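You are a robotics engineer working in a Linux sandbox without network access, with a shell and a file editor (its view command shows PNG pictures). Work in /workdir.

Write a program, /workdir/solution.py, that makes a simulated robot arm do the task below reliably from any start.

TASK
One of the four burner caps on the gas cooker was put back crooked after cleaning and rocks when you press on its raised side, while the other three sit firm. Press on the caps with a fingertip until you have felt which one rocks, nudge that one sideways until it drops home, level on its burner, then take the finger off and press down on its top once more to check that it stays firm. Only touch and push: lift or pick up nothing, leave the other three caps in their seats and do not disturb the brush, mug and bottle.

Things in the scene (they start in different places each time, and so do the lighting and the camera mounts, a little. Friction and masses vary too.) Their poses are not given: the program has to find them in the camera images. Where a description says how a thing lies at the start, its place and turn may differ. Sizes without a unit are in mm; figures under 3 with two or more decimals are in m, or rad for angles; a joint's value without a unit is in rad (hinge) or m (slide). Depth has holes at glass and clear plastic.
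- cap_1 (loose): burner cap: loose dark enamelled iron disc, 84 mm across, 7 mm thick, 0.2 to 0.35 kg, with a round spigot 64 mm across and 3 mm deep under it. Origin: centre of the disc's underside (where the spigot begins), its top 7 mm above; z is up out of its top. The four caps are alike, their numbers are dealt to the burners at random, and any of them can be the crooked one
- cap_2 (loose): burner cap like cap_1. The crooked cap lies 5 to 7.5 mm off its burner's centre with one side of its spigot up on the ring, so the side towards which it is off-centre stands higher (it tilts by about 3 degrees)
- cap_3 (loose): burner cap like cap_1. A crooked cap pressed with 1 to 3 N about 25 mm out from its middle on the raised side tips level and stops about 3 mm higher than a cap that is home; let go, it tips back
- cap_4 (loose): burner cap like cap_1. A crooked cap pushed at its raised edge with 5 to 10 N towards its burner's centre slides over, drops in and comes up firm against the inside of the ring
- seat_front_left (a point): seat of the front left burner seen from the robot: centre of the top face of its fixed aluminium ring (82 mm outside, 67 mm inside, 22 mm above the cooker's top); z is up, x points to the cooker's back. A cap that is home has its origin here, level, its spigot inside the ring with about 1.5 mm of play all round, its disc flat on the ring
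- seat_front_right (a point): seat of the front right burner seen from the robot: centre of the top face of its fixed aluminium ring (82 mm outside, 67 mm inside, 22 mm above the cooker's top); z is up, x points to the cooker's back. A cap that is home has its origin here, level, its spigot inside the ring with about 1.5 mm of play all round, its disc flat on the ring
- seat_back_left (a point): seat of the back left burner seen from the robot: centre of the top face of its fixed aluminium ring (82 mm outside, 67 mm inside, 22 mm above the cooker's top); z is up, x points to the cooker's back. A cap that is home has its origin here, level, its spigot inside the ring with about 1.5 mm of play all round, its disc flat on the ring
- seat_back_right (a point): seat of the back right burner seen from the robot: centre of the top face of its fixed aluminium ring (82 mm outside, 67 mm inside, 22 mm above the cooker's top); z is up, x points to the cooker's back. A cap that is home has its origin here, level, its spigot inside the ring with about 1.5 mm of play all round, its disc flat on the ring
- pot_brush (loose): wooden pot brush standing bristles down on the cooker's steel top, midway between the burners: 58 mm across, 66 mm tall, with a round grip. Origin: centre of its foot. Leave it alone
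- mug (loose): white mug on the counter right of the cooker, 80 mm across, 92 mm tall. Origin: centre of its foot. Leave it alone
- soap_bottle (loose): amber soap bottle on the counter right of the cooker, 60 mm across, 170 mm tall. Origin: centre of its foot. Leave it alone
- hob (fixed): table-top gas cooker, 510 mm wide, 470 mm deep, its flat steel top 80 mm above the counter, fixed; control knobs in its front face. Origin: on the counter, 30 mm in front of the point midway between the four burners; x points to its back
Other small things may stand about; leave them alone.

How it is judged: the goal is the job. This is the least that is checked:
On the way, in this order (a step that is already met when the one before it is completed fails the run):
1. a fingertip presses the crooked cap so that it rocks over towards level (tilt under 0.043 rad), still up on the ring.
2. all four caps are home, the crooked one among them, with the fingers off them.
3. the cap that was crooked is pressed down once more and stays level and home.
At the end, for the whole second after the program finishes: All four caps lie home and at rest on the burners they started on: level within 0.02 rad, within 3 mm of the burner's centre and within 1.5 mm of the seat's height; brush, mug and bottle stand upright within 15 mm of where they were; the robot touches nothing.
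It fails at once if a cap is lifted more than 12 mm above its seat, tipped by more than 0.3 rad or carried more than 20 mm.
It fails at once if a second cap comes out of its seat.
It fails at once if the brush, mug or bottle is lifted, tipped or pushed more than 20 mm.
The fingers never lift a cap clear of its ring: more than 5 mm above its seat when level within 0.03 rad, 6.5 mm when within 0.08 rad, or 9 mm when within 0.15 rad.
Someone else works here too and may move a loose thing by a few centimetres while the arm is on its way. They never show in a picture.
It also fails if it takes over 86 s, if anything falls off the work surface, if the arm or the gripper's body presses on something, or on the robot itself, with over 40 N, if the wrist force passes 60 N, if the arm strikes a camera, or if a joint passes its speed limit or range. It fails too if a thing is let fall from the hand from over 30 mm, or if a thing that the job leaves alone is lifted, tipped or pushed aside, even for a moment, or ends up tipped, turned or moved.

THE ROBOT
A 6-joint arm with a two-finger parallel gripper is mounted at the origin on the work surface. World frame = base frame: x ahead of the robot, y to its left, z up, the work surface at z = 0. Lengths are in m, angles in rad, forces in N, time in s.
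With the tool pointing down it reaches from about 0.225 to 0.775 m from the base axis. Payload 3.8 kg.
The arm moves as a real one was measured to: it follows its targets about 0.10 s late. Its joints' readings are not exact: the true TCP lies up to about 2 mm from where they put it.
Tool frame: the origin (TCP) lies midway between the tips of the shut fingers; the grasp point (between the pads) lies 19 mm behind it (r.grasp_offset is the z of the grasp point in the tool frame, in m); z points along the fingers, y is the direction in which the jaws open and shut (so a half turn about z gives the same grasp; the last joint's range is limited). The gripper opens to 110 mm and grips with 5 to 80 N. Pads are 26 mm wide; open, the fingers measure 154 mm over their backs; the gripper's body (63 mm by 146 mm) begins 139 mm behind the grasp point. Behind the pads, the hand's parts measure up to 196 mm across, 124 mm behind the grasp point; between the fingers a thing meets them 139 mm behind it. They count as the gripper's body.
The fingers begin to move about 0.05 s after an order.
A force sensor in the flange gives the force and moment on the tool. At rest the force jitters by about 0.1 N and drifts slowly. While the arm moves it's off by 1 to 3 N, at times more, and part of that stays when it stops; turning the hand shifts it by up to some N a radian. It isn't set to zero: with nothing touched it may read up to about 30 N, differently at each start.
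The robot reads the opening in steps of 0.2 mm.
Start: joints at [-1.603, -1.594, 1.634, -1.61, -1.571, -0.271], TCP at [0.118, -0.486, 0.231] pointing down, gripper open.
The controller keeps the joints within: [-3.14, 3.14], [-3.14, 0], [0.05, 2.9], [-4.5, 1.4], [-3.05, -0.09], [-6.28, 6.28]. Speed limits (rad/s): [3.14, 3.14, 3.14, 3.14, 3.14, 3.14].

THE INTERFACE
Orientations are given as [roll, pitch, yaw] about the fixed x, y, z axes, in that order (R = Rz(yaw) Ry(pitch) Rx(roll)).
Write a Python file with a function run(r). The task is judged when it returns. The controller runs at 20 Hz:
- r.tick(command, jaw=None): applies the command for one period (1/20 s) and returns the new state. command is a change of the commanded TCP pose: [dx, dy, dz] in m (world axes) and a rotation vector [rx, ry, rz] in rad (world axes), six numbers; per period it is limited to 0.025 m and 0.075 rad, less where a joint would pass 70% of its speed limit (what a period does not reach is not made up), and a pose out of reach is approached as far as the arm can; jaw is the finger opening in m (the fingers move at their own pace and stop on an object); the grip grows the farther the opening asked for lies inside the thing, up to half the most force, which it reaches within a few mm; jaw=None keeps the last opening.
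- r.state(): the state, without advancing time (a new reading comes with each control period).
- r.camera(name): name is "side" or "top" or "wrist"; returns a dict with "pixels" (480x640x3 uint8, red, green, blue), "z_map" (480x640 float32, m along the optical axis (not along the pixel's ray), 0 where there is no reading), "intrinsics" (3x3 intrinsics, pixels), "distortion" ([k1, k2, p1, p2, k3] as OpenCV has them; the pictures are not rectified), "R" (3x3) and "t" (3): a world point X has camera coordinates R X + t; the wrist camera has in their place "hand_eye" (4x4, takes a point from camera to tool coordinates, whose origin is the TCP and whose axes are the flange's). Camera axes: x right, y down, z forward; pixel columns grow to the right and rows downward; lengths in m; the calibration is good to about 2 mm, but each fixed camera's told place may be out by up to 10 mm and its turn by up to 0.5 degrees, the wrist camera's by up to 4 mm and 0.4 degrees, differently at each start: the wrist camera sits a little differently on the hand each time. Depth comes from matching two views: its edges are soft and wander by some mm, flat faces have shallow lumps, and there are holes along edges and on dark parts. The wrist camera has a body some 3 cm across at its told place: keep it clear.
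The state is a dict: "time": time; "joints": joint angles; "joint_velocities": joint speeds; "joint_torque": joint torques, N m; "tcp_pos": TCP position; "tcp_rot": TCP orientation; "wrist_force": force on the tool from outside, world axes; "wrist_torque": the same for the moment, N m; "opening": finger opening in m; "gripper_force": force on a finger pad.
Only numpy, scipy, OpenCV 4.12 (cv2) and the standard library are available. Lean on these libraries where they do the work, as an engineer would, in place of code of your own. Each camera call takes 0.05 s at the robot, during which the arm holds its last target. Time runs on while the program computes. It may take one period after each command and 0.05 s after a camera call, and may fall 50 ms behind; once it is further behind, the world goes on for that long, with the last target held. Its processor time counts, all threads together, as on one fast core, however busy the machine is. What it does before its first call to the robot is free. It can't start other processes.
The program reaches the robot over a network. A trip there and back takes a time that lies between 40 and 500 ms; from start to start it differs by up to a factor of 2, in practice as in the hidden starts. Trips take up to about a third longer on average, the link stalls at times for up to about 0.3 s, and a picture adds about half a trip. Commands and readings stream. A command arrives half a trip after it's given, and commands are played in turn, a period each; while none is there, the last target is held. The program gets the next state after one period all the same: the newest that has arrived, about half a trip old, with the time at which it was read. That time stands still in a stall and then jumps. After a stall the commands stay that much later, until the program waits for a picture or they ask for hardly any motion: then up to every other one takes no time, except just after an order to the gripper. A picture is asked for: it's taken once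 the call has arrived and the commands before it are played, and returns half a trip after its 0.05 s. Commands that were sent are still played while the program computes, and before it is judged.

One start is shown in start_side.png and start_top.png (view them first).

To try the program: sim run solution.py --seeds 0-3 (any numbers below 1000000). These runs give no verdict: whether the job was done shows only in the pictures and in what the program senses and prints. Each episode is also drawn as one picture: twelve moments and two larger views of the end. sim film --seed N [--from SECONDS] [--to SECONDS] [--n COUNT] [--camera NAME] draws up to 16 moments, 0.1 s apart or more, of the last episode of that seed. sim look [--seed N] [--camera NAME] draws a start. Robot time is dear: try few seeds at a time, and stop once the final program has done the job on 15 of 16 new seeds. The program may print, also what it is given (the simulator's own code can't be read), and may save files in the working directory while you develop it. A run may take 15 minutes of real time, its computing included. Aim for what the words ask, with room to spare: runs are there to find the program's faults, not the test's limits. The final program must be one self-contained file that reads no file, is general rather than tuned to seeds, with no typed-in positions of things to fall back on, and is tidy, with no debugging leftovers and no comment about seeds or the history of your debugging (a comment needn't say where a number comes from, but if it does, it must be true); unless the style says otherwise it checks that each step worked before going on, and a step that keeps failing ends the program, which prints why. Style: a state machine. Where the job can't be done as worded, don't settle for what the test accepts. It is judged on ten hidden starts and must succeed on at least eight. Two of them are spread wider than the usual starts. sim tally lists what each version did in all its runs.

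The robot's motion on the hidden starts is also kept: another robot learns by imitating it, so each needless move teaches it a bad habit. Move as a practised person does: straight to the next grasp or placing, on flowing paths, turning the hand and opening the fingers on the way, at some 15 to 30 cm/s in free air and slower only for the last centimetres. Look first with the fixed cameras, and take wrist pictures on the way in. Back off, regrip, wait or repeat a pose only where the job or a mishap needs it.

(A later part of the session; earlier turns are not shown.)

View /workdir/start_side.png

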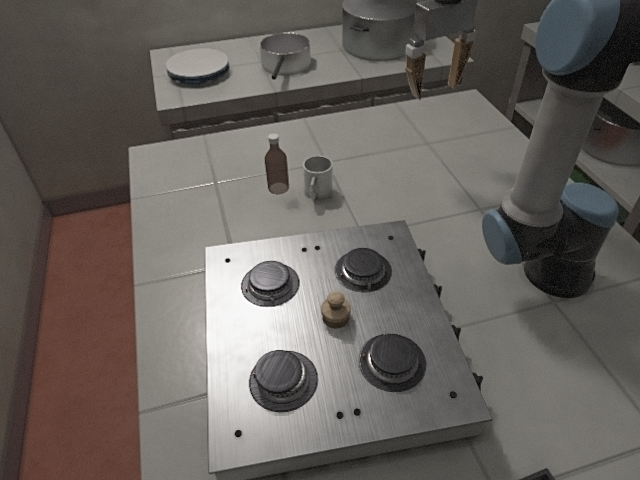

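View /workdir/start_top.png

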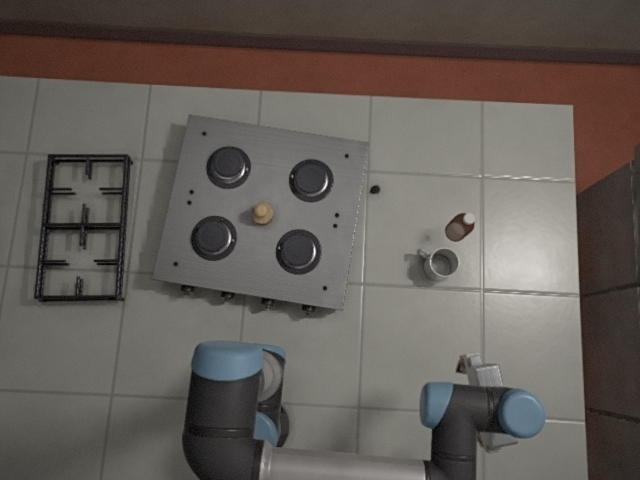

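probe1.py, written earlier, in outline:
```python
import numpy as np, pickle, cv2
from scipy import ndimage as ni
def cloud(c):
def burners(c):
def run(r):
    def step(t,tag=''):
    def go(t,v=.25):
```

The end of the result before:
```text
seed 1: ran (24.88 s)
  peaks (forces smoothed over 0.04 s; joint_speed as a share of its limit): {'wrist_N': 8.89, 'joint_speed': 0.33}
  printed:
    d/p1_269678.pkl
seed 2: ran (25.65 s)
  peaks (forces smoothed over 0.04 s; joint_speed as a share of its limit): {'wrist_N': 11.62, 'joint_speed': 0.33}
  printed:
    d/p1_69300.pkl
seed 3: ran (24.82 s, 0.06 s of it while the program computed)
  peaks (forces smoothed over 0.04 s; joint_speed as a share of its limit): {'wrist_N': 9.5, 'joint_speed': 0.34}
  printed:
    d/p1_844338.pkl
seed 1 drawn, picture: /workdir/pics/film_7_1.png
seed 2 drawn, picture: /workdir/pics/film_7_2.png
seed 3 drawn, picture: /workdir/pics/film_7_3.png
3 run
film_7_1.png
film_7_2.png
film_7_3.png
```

```bash
cd /workdir; cat > an2.py <<'E'
import numpy as np, pickle, glob, cv2
np.set_printoptions(suppress=True,linewidth=200)
rows=[]
for f in sorted(glob.glob('d/p1*')):
    o=pickle.load(open(f,'rb'))
    rows+= [w[2]['pixels'][...,::-1] for w in o['w']]
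    z=o['w'][1][2]['z_map'];rows.append(cv2.applyColorMap(np.clip((z-.22)/.14*255,0,255).astype('uint8'),cv2.COLORMAP_TURBO))
    for w in o['w']: print(((w[1]['tcp_pos']-w[4][:3])*1e3).round(2),((w[3]['tcp_pos']-w[4][:3])*1e3).round(2),w[1]['time'],w[3]['time'],w[0].keys())
cv2.imwrite('v.png',np.vstack([np.hstack(rows[i:i+3]) for i in range(0,12,3)]))
o=pickle.load(open('d/p1_69300.pkl','rb'))
L=o['log'];i0=[i for i,l in enumerate(L) if l[0]=='down0'][0]
f0=L[i0-1][2]['wrist_force'];t0=L[i0-1][2]['wrist_torque']
for t,q,s in L[i0-22:i0+90]: print(t,round(s['time'],3),round(q[2]*1e3,2),round(s['tcp_pos'][2]*1e3,2),(s['wrist_force']-f0).round(2),(s['wrist_torque']-t0).round(3),s['joint_torque'][1:4].round(2),round(s['gripper_force'],2),round(s['opening'],4))
E
python3 an2.py
```

View /workdir/v.png

```text
[-0.28 -0.35 -0.06] [ 0.    0.   -0.01] 4.0583 4.4417 dict_keys(['pixels', 'z_map', 'intrinsics', 'distortion', 'hand_eye'])
[0.39 1.42 1.11] [-0. -0. -0.] 5.55 5.9333 dict_keys(['pixels', 'z_map', 'intrinsics', 'distortion', 'hand_eye'])
[-1.34 -0.12 -0.14] [-0.01  0.   -0.  ] 13.2083 13.5833 dict_keys(['pixels', 'z_map', 'intrinsics', 'distortion', 'hand_eye'])
[ 0.04 -0.67  0.01] [-0.    0.01  0.  ] 15.1167 15.4917 dict_keys(['pixels', 'z_map', 'intrinsics', 'distortion', 'hand_eye'])
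[1.11 0.13 0.21] [-0.01  0.    0.01] 23.1833 23.5583 dict_keys(['pixels', 'z_map', 'intrinsics', 'distortion', 'hand_eye'])
[-0.22 -0.27 -0.06] [-0.  0.  0.] 4.4417 4.925 dict_keys(['pixels', 'z_map', 'intrinsics', 'distortion', 'hand_eye'])
[0.58 1.09 1.06] [-0. -0.  0.] 6.0083 6.4083 dict_keys(['pixels', 'z_map', 'intrinsics', 'distortion', 'hand_eye'])
[-1.15  0.09 -0.17] [-0.  0.  0.] 13.8083 14.1833 dict_keys(['pixels', 'z_map', 'intrinsics', 'distortion', 'hand_eye'])
[-0.14 -0.84 -0.03] [-0.    0.01 -0.  ] 15.6917 16.0833 dict_keys(['pixels', 'z_map', 'intrinsics', 'distortion', 'hand_eye'])
[1.1  0.   0.23] [-0.01  0.01  0.01] 23.9 24.325 dict_keys(['pixels', 'z_map', 'intrinsics', 'distortion', 'hand_eye'])
[-0.25 -0.31 -0.05] [-0. -0. -0.] 3.9333 4.3583 dict_keys(['pixels', 'z_map', 'intrinsics', 'distortion', 'hand_eye'])
[0.35 0.97 0.84] [-0. -0.  0.] 5.5083 5.925 dict_keys(['pixels', 'z_map', 'intrinsics', 'distortion', 'hand_eye'])
[-1.16 -0.03 -0.13] [-0.01  0.    0.  ] 12.8417 13.2583 dict_keys(['pixels', 'z_map', 'intrinsics', 'distortion', 'hand_eye'])
[-0.02 -0.74  0.01] [-0.01  0.   -0.  ] 14.775 15.3083 dict_keys(['pixels', 'z_map', 'intrinsics', 'distortion', 'hand_eye'])
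[0.94 0.04 0.18] [-0.01  0.    0.01] 23.0417 23.4417 dict_keys(['pixels', 'z_map', 'intrinsics', 'distortion', 'hand_eye'])
go 6.85 144.0 157.6 [ 0.62 -0.47  1.08] [-0.005  0.037 -0.009] [-17.62 -23.49  -2.81] 0.0 0.0005
go 6.908 139.68 153.19 [-0.62 -0.09  1.01] [-0.004  0.028  0.003] [-18.51 -23.77  -2.84] 0.0 0.0005
go 6.95 135.48 149.77 [ 0.35 -0.2   0.47] [ 0.005  0.019 -0.009] [-19.15 -23.88  -2.79] 0.0 0.0005
go 7.0 131.48 145.55 [ 0.9  -0.51  0.32] [ 0.006  0.016 -0.011] [-19.9  -23.96  -2.79] 0.0 0.0005
go 7.05 127.81 141.27 [0.12 0.01 0.19] [ 0.003  0.008 -0.007] [-20.54 -24.    -2.79] 0.0 0.0005
go 7.108 124.56 136.38 [ 0.77 -0.06  0.91] [ 0.006 -0.003 -0.011] [-21.39 -24.09  -2.73] 0.0 0.0005
go 7.158 121.85 132.39 [ 0.63 -0.44  0.66] [ 0.006 -0.013 -0.013] [-22.1  -24.11  -2.72] 0.0 0.0005
go 7.208 119.78 128.69 [ 0.45 -0.09  0.37] [ 0.001 -0.026  0.   ] [-22.81 -24.13  -2.71] 0.0 0.0005
go 7.258 118.46 125.41 [ 0.16 -0.75  0.2 ] [ 0.003 -0.03  -0.002] [-23.39 -24.15  -2.71] 0.0 0.0005
go 7.308 118.0 122.63 [ 0.5  -0.34  0.29] [ 0.005 -0.034 -0.004] [-24.05 -24.15  -2.68] 0.0 0.0005
hold 7.358 118.0 120.47 [ 0.2   0.32 -0.04] [-0.002 -0.042 -0.007] [-24.56 -24.22  -2.66] 0.0 0.0005
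hold 7.408 118.0 119.11 [ 0.18 -0.17  0.05] [ 0.007 -0.036 -0.008] [-24.44 -24.1   -2.71] 0.0 0.0005
hold 7.45 118.0 118.44 [ 0.33 -0.39 -0.25] [-0.002 -0.024 -0.006] [-24.1  -23.99  -2.7 ] 0.0 0.0005
hold 7.508 118.0 118.08 [ 0.3  -0.24 -0.38] [-0.004 -0.005  0.003] [-22.91 -23.56  -2.75] 0.0 0.0005
hold 7.558 118.0 118.0 [-0.07 -0.39  0.23] [-0.002 -0.003 -0.003] [-22.44 -23.41  -2.8 ] 0.0 0.0005
hold 7.6 118.0 117.99 [-0.2  -0.12  0.26] [0.001 0.003 0.001] [-22.33 -23.36  -2.8 ] 0.0 0.0005
hold 7.658 118.0 118.0 [ 0.21 -0.11  0.26] [-0.     0.006 -0.004] [-22.27 -23.39  -2.8 ] 0.0 0.0005
hold 7.708 118.0 117.99 [-0.34 -0.11  0.02] [ 0.001  0.004 -0.005] [-22.23 -23.4   -2.8 ] 0.0 0.0005
hold 7.758 118.0 117.99 [-0.17 -0.58  0.03] [-0.     0.007  0.001] [-22.21 -23.37  -2.79] 0.0 0.0005
hold 7.808 118.0 118.0 [ 0.07 -0.36 -0.07] [-0.     0.006  0.   ] [-22.24 -23.35  -2.82] 0.0 0.0005
hold 7.85 118.0 118.0 [-0.02 -0.12  0.07] [-0.001  0.012 -0.004] [-22.23 -23.41  -2.81] 0.0 0.0005
hold 7.908 118.0 118.0 [0. 0. 0.] [0. 0. 0.] [-22.25 -23.38  -2.82] 0.0 0.0005
down0 7.958 117.8 118.0 [ 0.2  -0.33  0.18] [0.003 0.006 0.002] [-22.24 -23.36  -2.83] 0.0 0.0005
down0 8.008 117.6 117.99 [-0.02 -0.15  0.23] [ 0.001  0.01  -0.002] [-22.16 -23.24  -2.83] 0.0 0.0005
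down0 8.058 117.4 117.95 [-0.09 -0.36  0.37] [-0.002  0.002 -0.005] [-22.08 -23.17  -2.78] 0.0 0.0005
down0 8.108 117.2 117.82 [ 0.13 -0.13  0.43] [0.004 0.001 0.   ] [-22.17 -23.26  -2.8 ] 0.0 0.0005
down0 8.158 117.0 117.63 [ 0.05 -0.    0.21] [ 0.001  0.008 -0.001] [-22.21 -23.38  -2.82] 0.0 0.0005
down0 8.208 116.8 117.43 [-0.16 -0.26 -0.07] [-0.008  0.01  -0.003] [-22.25 -23.38  -2.8 ] 0.0 0.0005
down0 8.25 116.6 117.27 [-0.28 -0.1   0.28] [ 0.002  0.002 -0.009] [-22.22 -23.34  -2.78] 0.0 0.0005
down0 8.3 116.4 117.07 [-0.14  0.02  0.4 ] [ 0.002  0.011 -0.005] [-22.25 -23.38  -2.85] 0.0 0.0005
down0 8.358 116.2 116.84 [-0.32 -0.23 -0.06] [-0.001  0.01  -0.008] [-22.29 -23.36  -2.82] 0.0 0.0005
down0 8.4 116.0 116.68 [ 0.23 -0.19  0.14] [ 0.002  0.007 -0.003] [-22.25 -23.36  -2.81] 0.0 0.0005
down0 8.45 115.8 116.47 [ 0.42 -0.53  0.  ] [-0.005  0.009 -0.01 ] [-22.27 -23.37  -2.83] 0.0 0.0005
down0 8.508 115.6 116.24 [ 0.04 -0.62 -0.21] [ 0.006  0.02  -0.01 ] [-22.27 -23.36  -2.83] 0.0 0.0005
down0 8.558 115.4 116.03 [ 0.29 -0.55 -0.04] [ 0.003  0.007 -0.007] [-22.35 -23.36  -2.8 ] 0.0 0.0005
down0 8.608 115.2 115.84 [ 0.3  -0.79 -0.19] [-0.006  0.008 -0.004] [-22.26 -23.32  -2.79] 0.0 0.0005
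down0 8.658 115.0 115.65 [ 0.31 -0.51  0.04] [ 0.005  0.005 -0.004] [-22.27 -23.33  -2.84] 0.0 0.0005
down0 8.708 114.8 115.43 [ 0.29 -0.58 -0.24] [ 0.005  0.011 -0.011] [-22.32 -23.31  -2.75] 0.0 0.0005
down0 8.758 114.6 115.23 [ 0.24 -0.41 -0.18] [-0.002  0.01  -0.007] [-22.33 -23.37  -2.85] 0.0 0.0005
down0 8.808 114.4 115.04 [ 0.65 -1.19  0.31] [ 0.002  0.008 -0.002] [-22.3  -23.3   -2.77] 0.0 0.0005
down0 8.85 114.2 114.88 [ 0.31 -0.42  0.1 ] [ 0.003  0.01  -0.009] [-22.31 -23.31  -2.85] 0.0 0.0005
down0 8.9 114.0 114.67 [ 0.63 -0.32 -0.16] [-0.005  0.012 -0.009] [-22.32 -23.36  -2.82] 0.0 0.0005
down0 8.958 113.8 114.44 [ 0.21 -0.3   0.1 ] [-0.     0.007 -0.014] [-22.29 -23.31  -2.78] 0.0 0.0005
down0 9.008 113.6 114.24 [ 0.11 -0.33  0.27] [ 0.002  0.012 -0.017] [-22.32 -23.29  -2.78] 0.0 0.0005
down0 9.05 113.4 114.07 [ 0.62 -0.76  0.09] [ 0.002  0.003 -0.008] [-22.32 -23.29  -2.82] 0.0 0.0005
down0 9.108 113.2 113.84 [ 0.12 -0.25  0.14] [-0.     0.011 -0.005] [-22.3  -23.3   -2.81] 0.0 0.0005
down0 9.158 113.0 113.64 [ 0.62 -0.8  -0.24] [ 0.008  0.015 -0.005] [-22.33 -23.31  -2.83] 0.0 0.0005
down0 9.208 112.8 113.44 [ 0.42 -0.63 -0.03] [ 0.002  0.004 -0.005] [-22.34 -23.35  -2.81] 0.0 0.0005
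down0 9.258 112.6 113.24 [ 0.5  -0.24 -0.08] [-0.     0.004 -0.006] [-22.34 -23.29  -2.85] 0.0 0.0005
down0 9.308 112.4 113.04 [ 0.54 -0.44  0.1 ] [ 0.001  0.012 -0.008] [-22.31 -23.28  -2.8 ] 0.0 0.0005
down0 9.358 112.2 112.84 [ 0.57 -0.63  0.32] [-0.002  0.011 -0.008] [-22.33 -23.27  -2.83] 0.0 0.0005
down0 9.408 112.0 112.64 [-0.   -0.32  0.25] [ 0.007  0.018 -0.008] [-22.36 -23.26  -2.81] 0.0 0.0005
down0 9.458 111.8 112.44 [ 0.34 -0.23  0.8 ] [ 0.006  0.006 -0.004] [-22.36 -23.24  -2.8 ] 0.0 0.0005
down0 9.508 111.6 112.24 [ 0.28 -0.77  0.38] [-0.     0.009 -0.006] [-22.36 -23.27  -2.8 ] 0.0 0.0005
down0 9.55 111.4 112.07 [ 0.03 -0.38  0.28] [ 0.008  0.005 -0.006] [-22.37 -23.27  -2.84] 0.0 0.0005
down0 9.6 111.2 111.87 [ 0.19 -0.85  0.22] [0.002 0.013 0.001] [-22.36 -23.27  -2.84] 0.0 0.0005
down0 9.617 111.0 111.81 [ 0.03 -0.52  0.14] [-0.     0.01  -0.007] [-22.35 -23.28  -2.82] 0.0 0.0005
down0 9.617 110.8 111.81 [ 0.03 -0.52  0.14] [-0.     0.01  -0.007] [-22.35 -23.28  -2.82] 0.0 0.0005
down0 9.758 110.6 111.29 [-0.1  -0.63  0.45] [ 0.002  0.017 -0.002] [-22.55 -23.5   -2.79] 0.0 0.0005
down0 9.808 110.4 111.23 [ 0.1  -0.19  0.16] [0.006 0.01  0.002] [-22.36 -23.17  -2.82] 0.0 0.0005
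down0 9.858 110.2 111.14 [ 0.33 -0.44  0.3 ] [ 0.004  0.008 -0.008] [-22.27 -23.09  -2.83] 0.0 0.0005
down0 9.908 110.0 110.99 [ 0.07 -0.8   0.37] [ 0.003  0.008 -0.012] [-22.3  -23.18  -2.84] 0.0 0.0005
down0 9.958 109.8 110.8 [ 0.08 -0.61  0.04] [ 0.008  0.01  -0.008] [-22.36 -23.24  -2.82] 0.0 0.0005
down0 10.008 109.6 110.6 [ 0.07 -0.41  0.42] [ 0.005  0.011 -0.011] [-22.38 -23.19  -2.83] 0.0 0.0005
down0 10.058 109.4 110.4 [ 0.3  -0.58  0.59] [ 0.005  0.007 -0.004] [-22.38 -23.26  -2.79] 0.0 0.0005
down0 10.108 109.2 110.21 [ 0.2  -0.45 -0.12] [-0.001  0.005 -0.008] [-22.36 -23.22  -2.8 ] 0.0 0.0005
down0 10.158 109.0 110.01 [ 0.23 -0.28  0.01] [ 0.003  0.008 -0.008] [-22.36 -23.24  -2.8 ] 0.0 0.0005
down0 10.208 108.8 109.81 [ 0.04 -0.56  0.01] [ 0.004  0.017 -0.011] [-22.39 -23.2   -2.78] 0.0 0.0005
down0 10.25 108.6 109.64 [ 0.24 -0.91 -0.13] [ 0.004  0.012 -0.005] [-22.38 -23.19  -2.82] 0.0 0.0005
down0 10.308 108.4 109.41 [ 0.44 -0.51  0.07] [ 0.002  0.01  -0.008] [-22.42 -23.22  -2.81] 0.05 0.0005
down0 10.358 108.2 109.24 [ 0.34 -0.66  1.58] [ 0.028  0.095 -0.012] [-21.82 -22.7   -2.76] 0.74 0.0005
down0 10.408 108.0 109.1 [-0.48 -0.    3.27] [ 0.097  0.26  -0.008] [-21.11 -22.18  -2.77] 1.46 0.0005
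down0 10.458 107.8 108.98 [-0.98 -0.14  4.68] [ 0.164  0.439 -0.013] [-20.47 -21.76  -2.83] 2.26 0.0005
stay0 10.492 107.8 108.9 [-1.43 -0.3   5.25] [ 0.167  0.463 -0.011] [-19.94 -21.37  -2.8 ] 2.79 0.0005
stay0 10.558 107.8 108.77 [-1.3   0.24  7.62] [ 0.206  0.592 -0.002] [-19.03 -20.56  -2.68] 3.74 0.0005
stay0 10.608 107.8 108.67 [-1.69  0.02  9.03] [ 0.236  0.684 -0.017] [-18.38 -20.    -2.66] 4.52 0.0005
stay0 10.658 107.8 108.58 [-1.72  0.7  10.37] [ 0.263  0.774 -0.016] [-17.75 -19.55  -2.55] 5.28 0.0005
stay0 10.708 107.8 108.54 [-1.63  0.6  11.2 ] [ 0.279  0.816 -0.015] [-17.37 -19.22  -2.55] 5.63 0.0005
stay0 10.75 107.8 108.53 [-1.95  0.64 11.04] [ 0.28   0.823 -0.015] [-17.31 -19.13  -2.55] 5.67 0.0005
stay0 10.808 107.8 108.53 [-2.01  0.91 11.5 ] [ 0.282  0.828 -0.019] [-17.34 -19.1   -2.55] 5.67 0.0005
stay0 10.858 107.8 108.53 [-2.19  0.71 11.67] [ 0.278  0.83  -0.009] [-17.34 -19.1   -2.51] 5.67 0.0005
stay0 10.908 107.8 108.53 [-2.01  0.1  11.2 ] [ 0.277  0.829 -0.016] [-17.33 -19.14  -2.54] 5.67 0.0005
stay0 10.958 107.8 108.53 [-1.91  0.22 11.24] [ 0.284  0.83  -0.02 ] [-17.34 -19.1   -2.52] 5.67 0.0005
stay0 11.0 107.8 108.54 [-1.92  0.66 11.44] [ 0.282  0.827 -0.016] [-17.3  -19.12  -2.55] 5.66 0.0005
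stay0 11.058 107.8 108.53 [-2.03  0.4  11.36] [ 0.285  0.828 -0.016] [-17.34 -19.1   -2.55] 5.66 0.0005
up0 11.108 108.0 108.53 [-2.    0.55 11.66] [ 0.284  0.827 -0.016] [-17.32 -19.1   -2.54] 5.66 0.0005
up0 11.158 108.2 108.53 [-2.13  0.45 11.46] [ 0.282  0.82  -0.012] [-17.46 -19.27  -2.48] 5.64 0.0005
up0 11.208 108.4 108.59 [-1.6  -0.05 10.69] [ 0.244  0.726 -0.01 ] [-17.81 -19.55  -2.56] 5.17 0.0005
up0 11.258 108.6 108.68 [-1.2   0.13  9.06] [ 0.191  0.576 -0.017] [-18.47 -19.94  -2.53] 4.4 0.0005
up0 11.308 108.8 108.78 [-0.83 -0.22  7.84] [ 0.135  0.417 -0.01 ] [-19.18 -20.44  -2.53] 3.57 0.0005
up0 11.342 109.0 108.85 [-0.76 -0.16  5.95] [ 0.108  0.335 -0.02 ] [-19.63 -20.85  -2.57] 3.03 0.0005
up0 11.4 109.2 108.98 [ 0.12 -0.36  4.49] [ 0.044  0.167 -0.015] [-20.46 -21.43  -2.54] 2.15 0.0005
up0 11.458 109.4 109.1 [ 0.19 -0.42  2.83] [-0.016 -0.011 -0.009] [-21.21 -21.95  -2.51] 1.32 0.0005
up0 11.508 109.6 109.23 [ 0.46 -0.7   1.74] [-0.051 -0.108 -0.004] [-21.77 -22.36  -2.54] 0.71 0.0005
up0 11.558 109.8 109.35 [ 0.54 -0.58  0.61] [-0.038 -0.084 -0.006] [-22.18 -22.76  -2.64] 0.22 0.0005
up0 11.608 110.0 109.45 [-0.06 -0.08  0.08] [ 0.004  0.011 -0.01 ] [-22.52 -23.31  -2.84] 0.0 0.0005
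up0 11.658 110.2 109.61 [ 0.04 -0.4   0.34] [ 0.004  0.018 -0.012] [-22.46 -23.24  -2.86] 0.0 0.0005
up0 11.708 110.4 109.79 [ 0.4  -0.63  0.2 ] [ 0.004  0.007 -0.012] [-22.41 -23.22  -2.83] 0.0 0.0005
up0 11.75 110.6 109.97 [ 0.58 -0.52  0.2 ] [ 0.003  0.015 -0.006] [-22.33 -23.1   -2.84] 0.0 0.0005
up0 11.792 110.8 110.12 [ 0.53 -0.28  0.4 ] [ 0.009  0.015 -0.01 ] [-22.41 -23.23  -2.81] 0.0 0.0005
go 11.858 111.39 110.37 [ 0.55 -0.6   0.26] [-0.003  0.014 -0.013] [-22.36 -23.24  -2.85] 0.0 0.0005
go 11.9 113.07 110.53 [ 0.34 -0.58  0.4 ] [ 0.004  0.01  -0.011] [-22.47 -23.34  -2.75] 0.0 0.0005
go 11.958 115.68 110.87 [ 0.43 -0.39  0.19] [ 0.005  0.008 -0.009] [-23.07 -24.19  -2.7 ] 0.0 0.0005
go 12.008 119.09 111.62 [ 0.43 -0.69 -0.05] [-0.001  0.01  -0.009] [-23.67 -25.03  -2.71] 0.0 0.0005
go 12.058 123.15 113.14 [ 0.28 -0.49 -1.06] [-0.005  0.011 -0.013] [-23.74 -25.26  -2.73] 0.0 0.0005
go 12.1 127.72 115.09 [ 0.36 -0.08 -1.05] [-0.011  0.008 -0.005] [-23.58 -25.07  -2.76] 0.0 0.0005
go 12.158 132.65 118.74 [ 0.29  0.28 -0.95] [-0.002  0.009 -0.009] [-23.21 -24.91  -2.76] 0.0 0.0005
go 12.2 137.79 121.93 [ 0.61 -1.   -0.33] [-0.012  0.008 -0.008] [-22.91 -24.66  -2.77] 0.0 0.0005
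go 12.258 143.01 127.02 [ 0.74 -1.11 -0.59] [-0.016  0.007 -0.01 ] [-22.45 -24.35  -2.81] 0.0 0.0005
go 12.308 148.15 131.82 [ 0.87 -0.52 -0.49] [-0.005  0.014 -0.015] [-22.2  -24.15  -2.8 ] 0.0 0.0005
go 12.358 153.08 136.85 [ 0.18  0.46 -0.03] [-0.004  0.007 -0.012] [-21.85 -23.9   -2.83] 0.0 0.0005
go 12.408 157.65 142.0 [-0.03  0.17  0.13] [-0.009  0.004 -0.006] [-21.55 -23.62  -2.86] 0.0 0.0005
```

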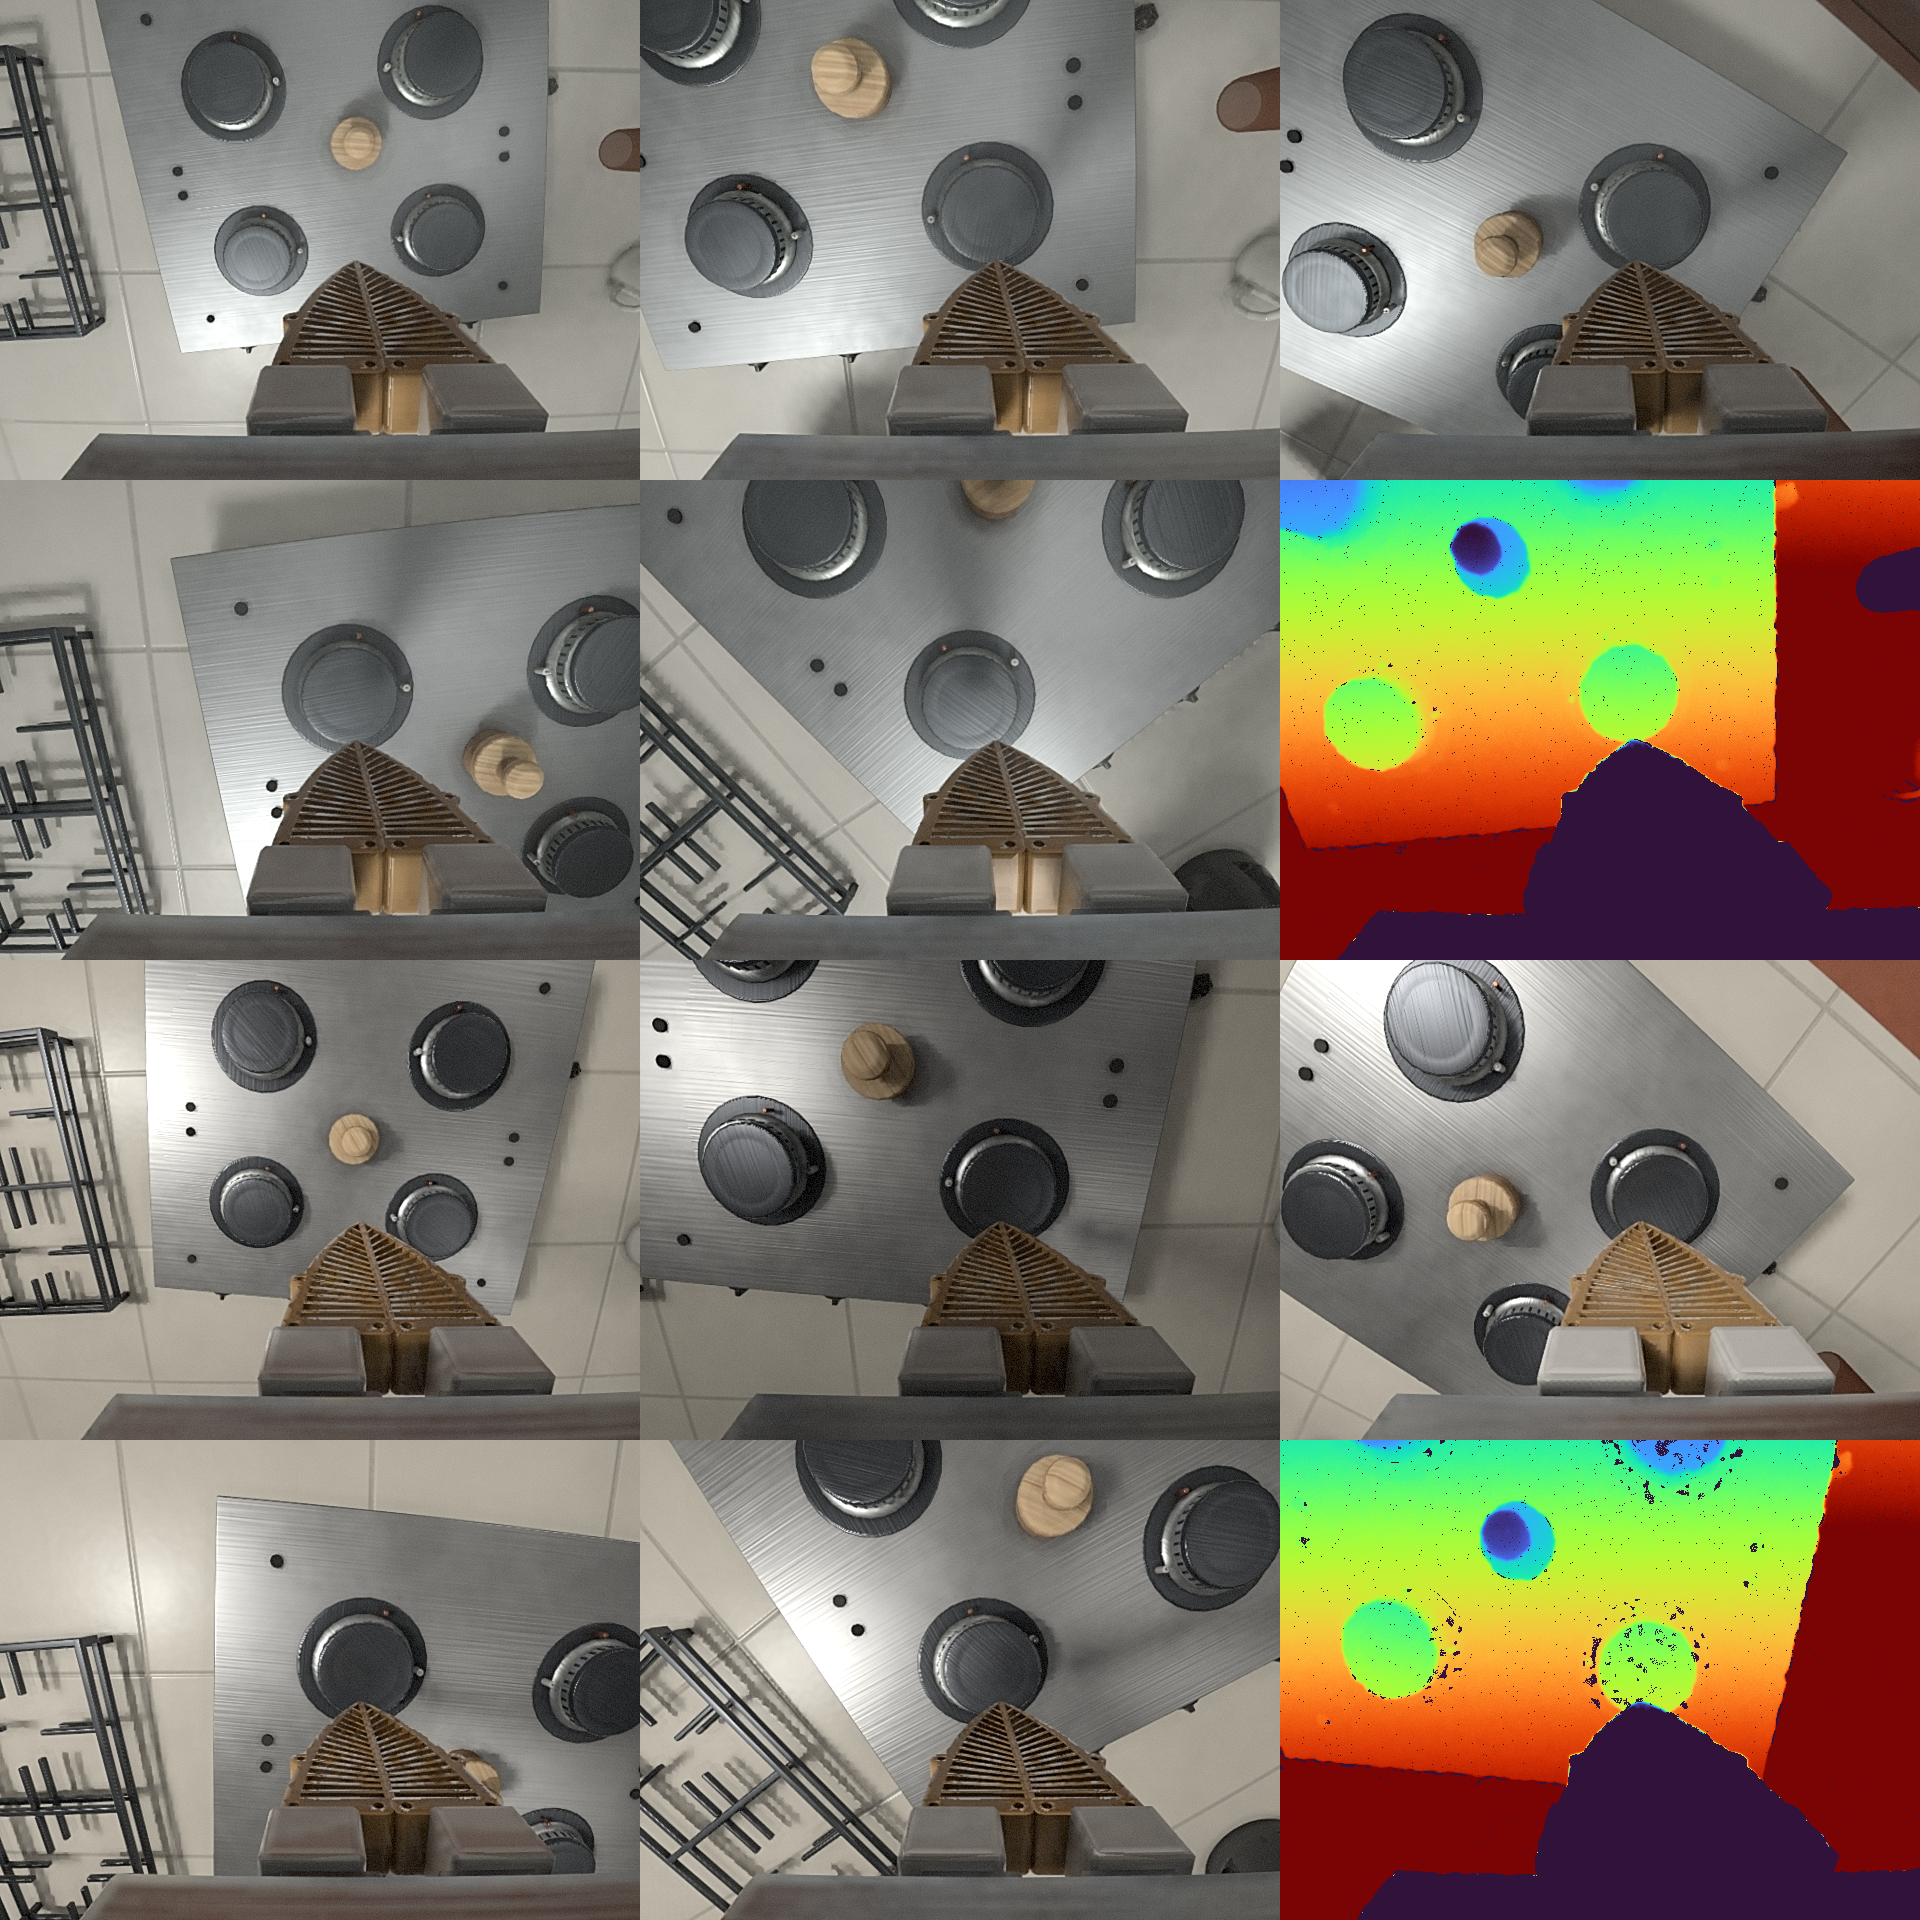

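```bash
cd /workdir; cat > an3.py <<'E'
import numpy as np, pickle, glob, cv2
from scipy import ndimage as ni
from scipy.spatial.transform import Rotation as Rot
from probe1 import cloud
np.set_printoptions(suppress=True,linewidth=200)
def wr(c,s):
    T=np.eye(4);T[:3,:3]=Rot.from_euler('xyz',s['tcp_rot']).as_matrix();T[:3,3]=s['tcp_pos']
    M=np.linalg.inv(T@c['hand_eye']);c=dict(c);c['R']=M[:3,:3];c['t']=M[:3,3];return c
def proj(c,P):
    return cv2.projectPoints(P.reshape(-1,3),cv2.Rodrigues(c['R'])[0],c['t'],c['intrinsics'],c['distortion'])[0].reshape(*P.shape[:-1],2).astype('float32')
if __name__=='__main__':
 rows=[]
 for f in sorted(glob.glob('d/p1*')):
    o=pickle.load(open(f,'rb'));print(f);row=[];row2=[]
    for j,w in enumerate(o['w']):
        c=wr(w[2],w[3]);W=cloud(c);ok=c['z_map']>0
        m=ok&(abs(W[...,2]-.08)<.008)
        for b in o['B']: m&=np.linalg.norm(W[...,:2]-b[:2],axis=-1)>.075
        P=W[m]
        for i in range(3):
            A=np.c_[P[:,:2],np.ones(len(P))];k=np.linalg.lstsq(A,P[:,2],rcond=None)[0];e=A@k-P[:,2];P=P[abs(e)<.003]
        h=W[...,2]-W[...,:2]@k[:2]-k[2]
        print(' view',j,k[:2].round(4),P[:,2].mean().round(4),e.std().round(5))
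        for i,b in enumerate(o['B']):
            m=ok&(np.linalg.norm(W[...,:2]-b[:2],axis=-1)<.06)&(h>.024)&(h<.04)
            if m.sum()<2000: continue
            p=W[m].mean(0);m&=np.linalg.norm(W[...,:2]-p[:2],axis=-1)<.034
            A=np.c_[W[m][:,:2]-p[:2],np.ones(m.sum())];kk=np.linalg.lstsq(A,h[m],rcond=None)[0]
            print('     ',i,(p*1e3).round(1),(kk*1e3).round(1),'*'*(j==i+1))
            if j in(0,i+1):
                g=np.linspace(.075,-.075,240);X,Y=np.meshgrid(g+p[0],g+p[1],indexing='ij');uv=proj(c,np.dstack([X,Y,X*0+p[2]]))
                row.append((255*(cv2.remap(c['pixels'][...,::-1],uv,None,cv2.INTER_CUBIC)/255)**.7).astype('uint8'))
                row2.append(cv2.applyColorMap(np.clip((cv2.remap(h.astype('float32'),uv,None,cv2.INTER_NEAREST)+.003)/.04*255,0,255).astype('uint8'),cv2.COLORMAP_TURBO))
    rows+=[np.hstack(row),np.hstack(row2)]
 cv2.imwrite('v.png',np.vstack(rows))
E
python3 an3.py
```

View /workdir/v.png

```text
d/p1_269678.pkl
 view 0 [-0.0015  0.0058] 0.0812 0.0009
      0 [ 473.9 -104.8  109.5] [ 0.3 -0.7 29.2] 
      1 [671.4 -87.9 111.1] [ 15.6 -54.5  31.1] 
      2 [643.5 143.2 110.6] [-1.3  1.9 29.1] 
      3 [447.  119.3 110.8] [-3.2  1.5 29.2] 
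 view 1 [-0.0004  0.0055] 0.0818 0.00077
      0 [ 472.4 -107.3  110.2] [ 0.5 -2.1 29.1] *
      2 [621.4 135.3 111.3] [35.1 17.2 28.8] 
      3 [446.1 117.9 111.4] [ 0.7  0.9 29.2] 
 view 2 [-0.0015  0.004 ] 0.0817 0.00077
      1 [670.  -91.4 112.1] [ 13.1 -48.8  31.1] *
      2 [642.4 138.5 111. ] [ 2.4  3.  29. ] 
      3 [445.8 115.4 111.2] [ 0.7 -2.5 29.1] 
 view 3 [-0.0025  0.0058] 0.0808 0.00078
      0 [ 476.3 -105.5  108.9] [-2.6  3.5 29.1] 
      1 [672.  -78.7 110.1] [ 15.6 -71.1  30.4] 
      2 [646.4 143.1 110.1] [ 0.9 -0.4 29. ] *
 view 4 [-0.0006  0.0068] 0.081 0.00079
      0 [ 471.4 -101.   108.6] [ 1.9 -4.1 29.1] 
      2 [640.5 147.5 110.2] [ 4.1 -0.2 29. ] 
      3 [450.  120.9 110.2] [-0.5 -1.3 29.1] *
d/p1_69300.pkl
 view 0 [0.0002 0.0011] 0.0797 0.0009
      0 [464.8 -70.2 108.6] [-2.  -1.2 29.3] 
      1 [662.  -88.2 108.5] [-4.2 -2.3 29.1] 
      2 [682.8 138.6 108.8] [ 3.1 -0.4 29.1] 
      3 [483.1 151.1 110.8] [-22.7 -48.5  31.3] 
 view 1 [0.001 0.001] 0.08 0.00078
      0 [466.2 -71.3 108.9] [-7.7  0.9 29.2] *
      3 [482.6 150.  111.2] [-24.1 -51.1  31.4] 
 view 2 [0.0026 0.0012] 0.08 0.00078
      0 [464.3 -64.3 108.5] [  1.7 -22.   29.2] 
      1 [667.8 -88.8 108.9] [-10.3  -5.6  29.1] *
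      2 [683.8 135.3 109.2] [ 0.3 -0.6 29.1] 
      3 [484.9 147.9 110.7] [-28.  -50.2  31.3] 
 view 3 [-0.0004  0.0013] 0.0798 0.00077
      1 [662.8 -81.7 108.5] [ -3.6 -12.   29. ] 
      2 [687.  138.8 108.8] [-7.1  0.8 29.1] *
 view 4 [-0.0022  0.0019] 0.0796 0.00078
      0 [465.6 -67.3 108.3] [ 1.4 -0.3 29.1] 
      2 [670.5 149.7 108.3] [ 17.8 -10.   29. ] 
      3 [485.7 153.  110.9] [-27.9 -50.1  31.3] *
d/p1_844338.pkl
 view 0 [-0.0015  0.0074] 0.0815 0.00089
      0 [ 427.5 -127.   111.6] [ 10.9 -52.9  31.3] 
      1 [ 624.6 -116.8  109.4] [ 2.6  0.7 29.1] 
      2 [617.4 111.7 111.1] [-0.9 -2.7 29.2] 
      3 [419.5 105.3 111.4] [-5.8 -3.9 29.2] 
 view 1 [-0.0004  0.0068] 0.0824 0.00078
      0 [ 427.6 -127.6  112.8] [ 17.5 -49.2  31.3] *
      3 [418.6 103.5 112.3] [-1.2  3.3 29.2] 
 view 2 [-0.0024  0.0051] 0.0823 0.00077
      0 [ 422.3 -109.6  112.1] [  28.3 -113.7   30.1] 
      1 [ 625.3 -118.5  110.6] [-3.9 -2.6 29.1] *
      2 [617.5 108.7 111.8] [ 2.9 -0.  29.2] 
      3 [420.  102.6 112.2] [-1.1  1.6 29.2] 
 view 3 [-0.0025  0.0074] 0.0812 0.00077
      0 [ 435.3 -130.8  111.6] [-10.2 -52.5  31.5] 
      1 [ 625.6 -109.5  108.9] [  2.2 -19.6  29. ] 
      2 [620.4 111.4 110.7] [-2.1 -0.6 29.2] *
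 view 4 [0.0003 0.008 ] 0.0815 0.00079
      0 [ 427.  -124.1  110.7] [ 19.5 -54.2  31.1] 
      2 [607.  119.6 110.9] [19.2 -9.2 29.1] 
      3 [421.2 105.9 110.8] [-0.9 -1.  29.2] *
```

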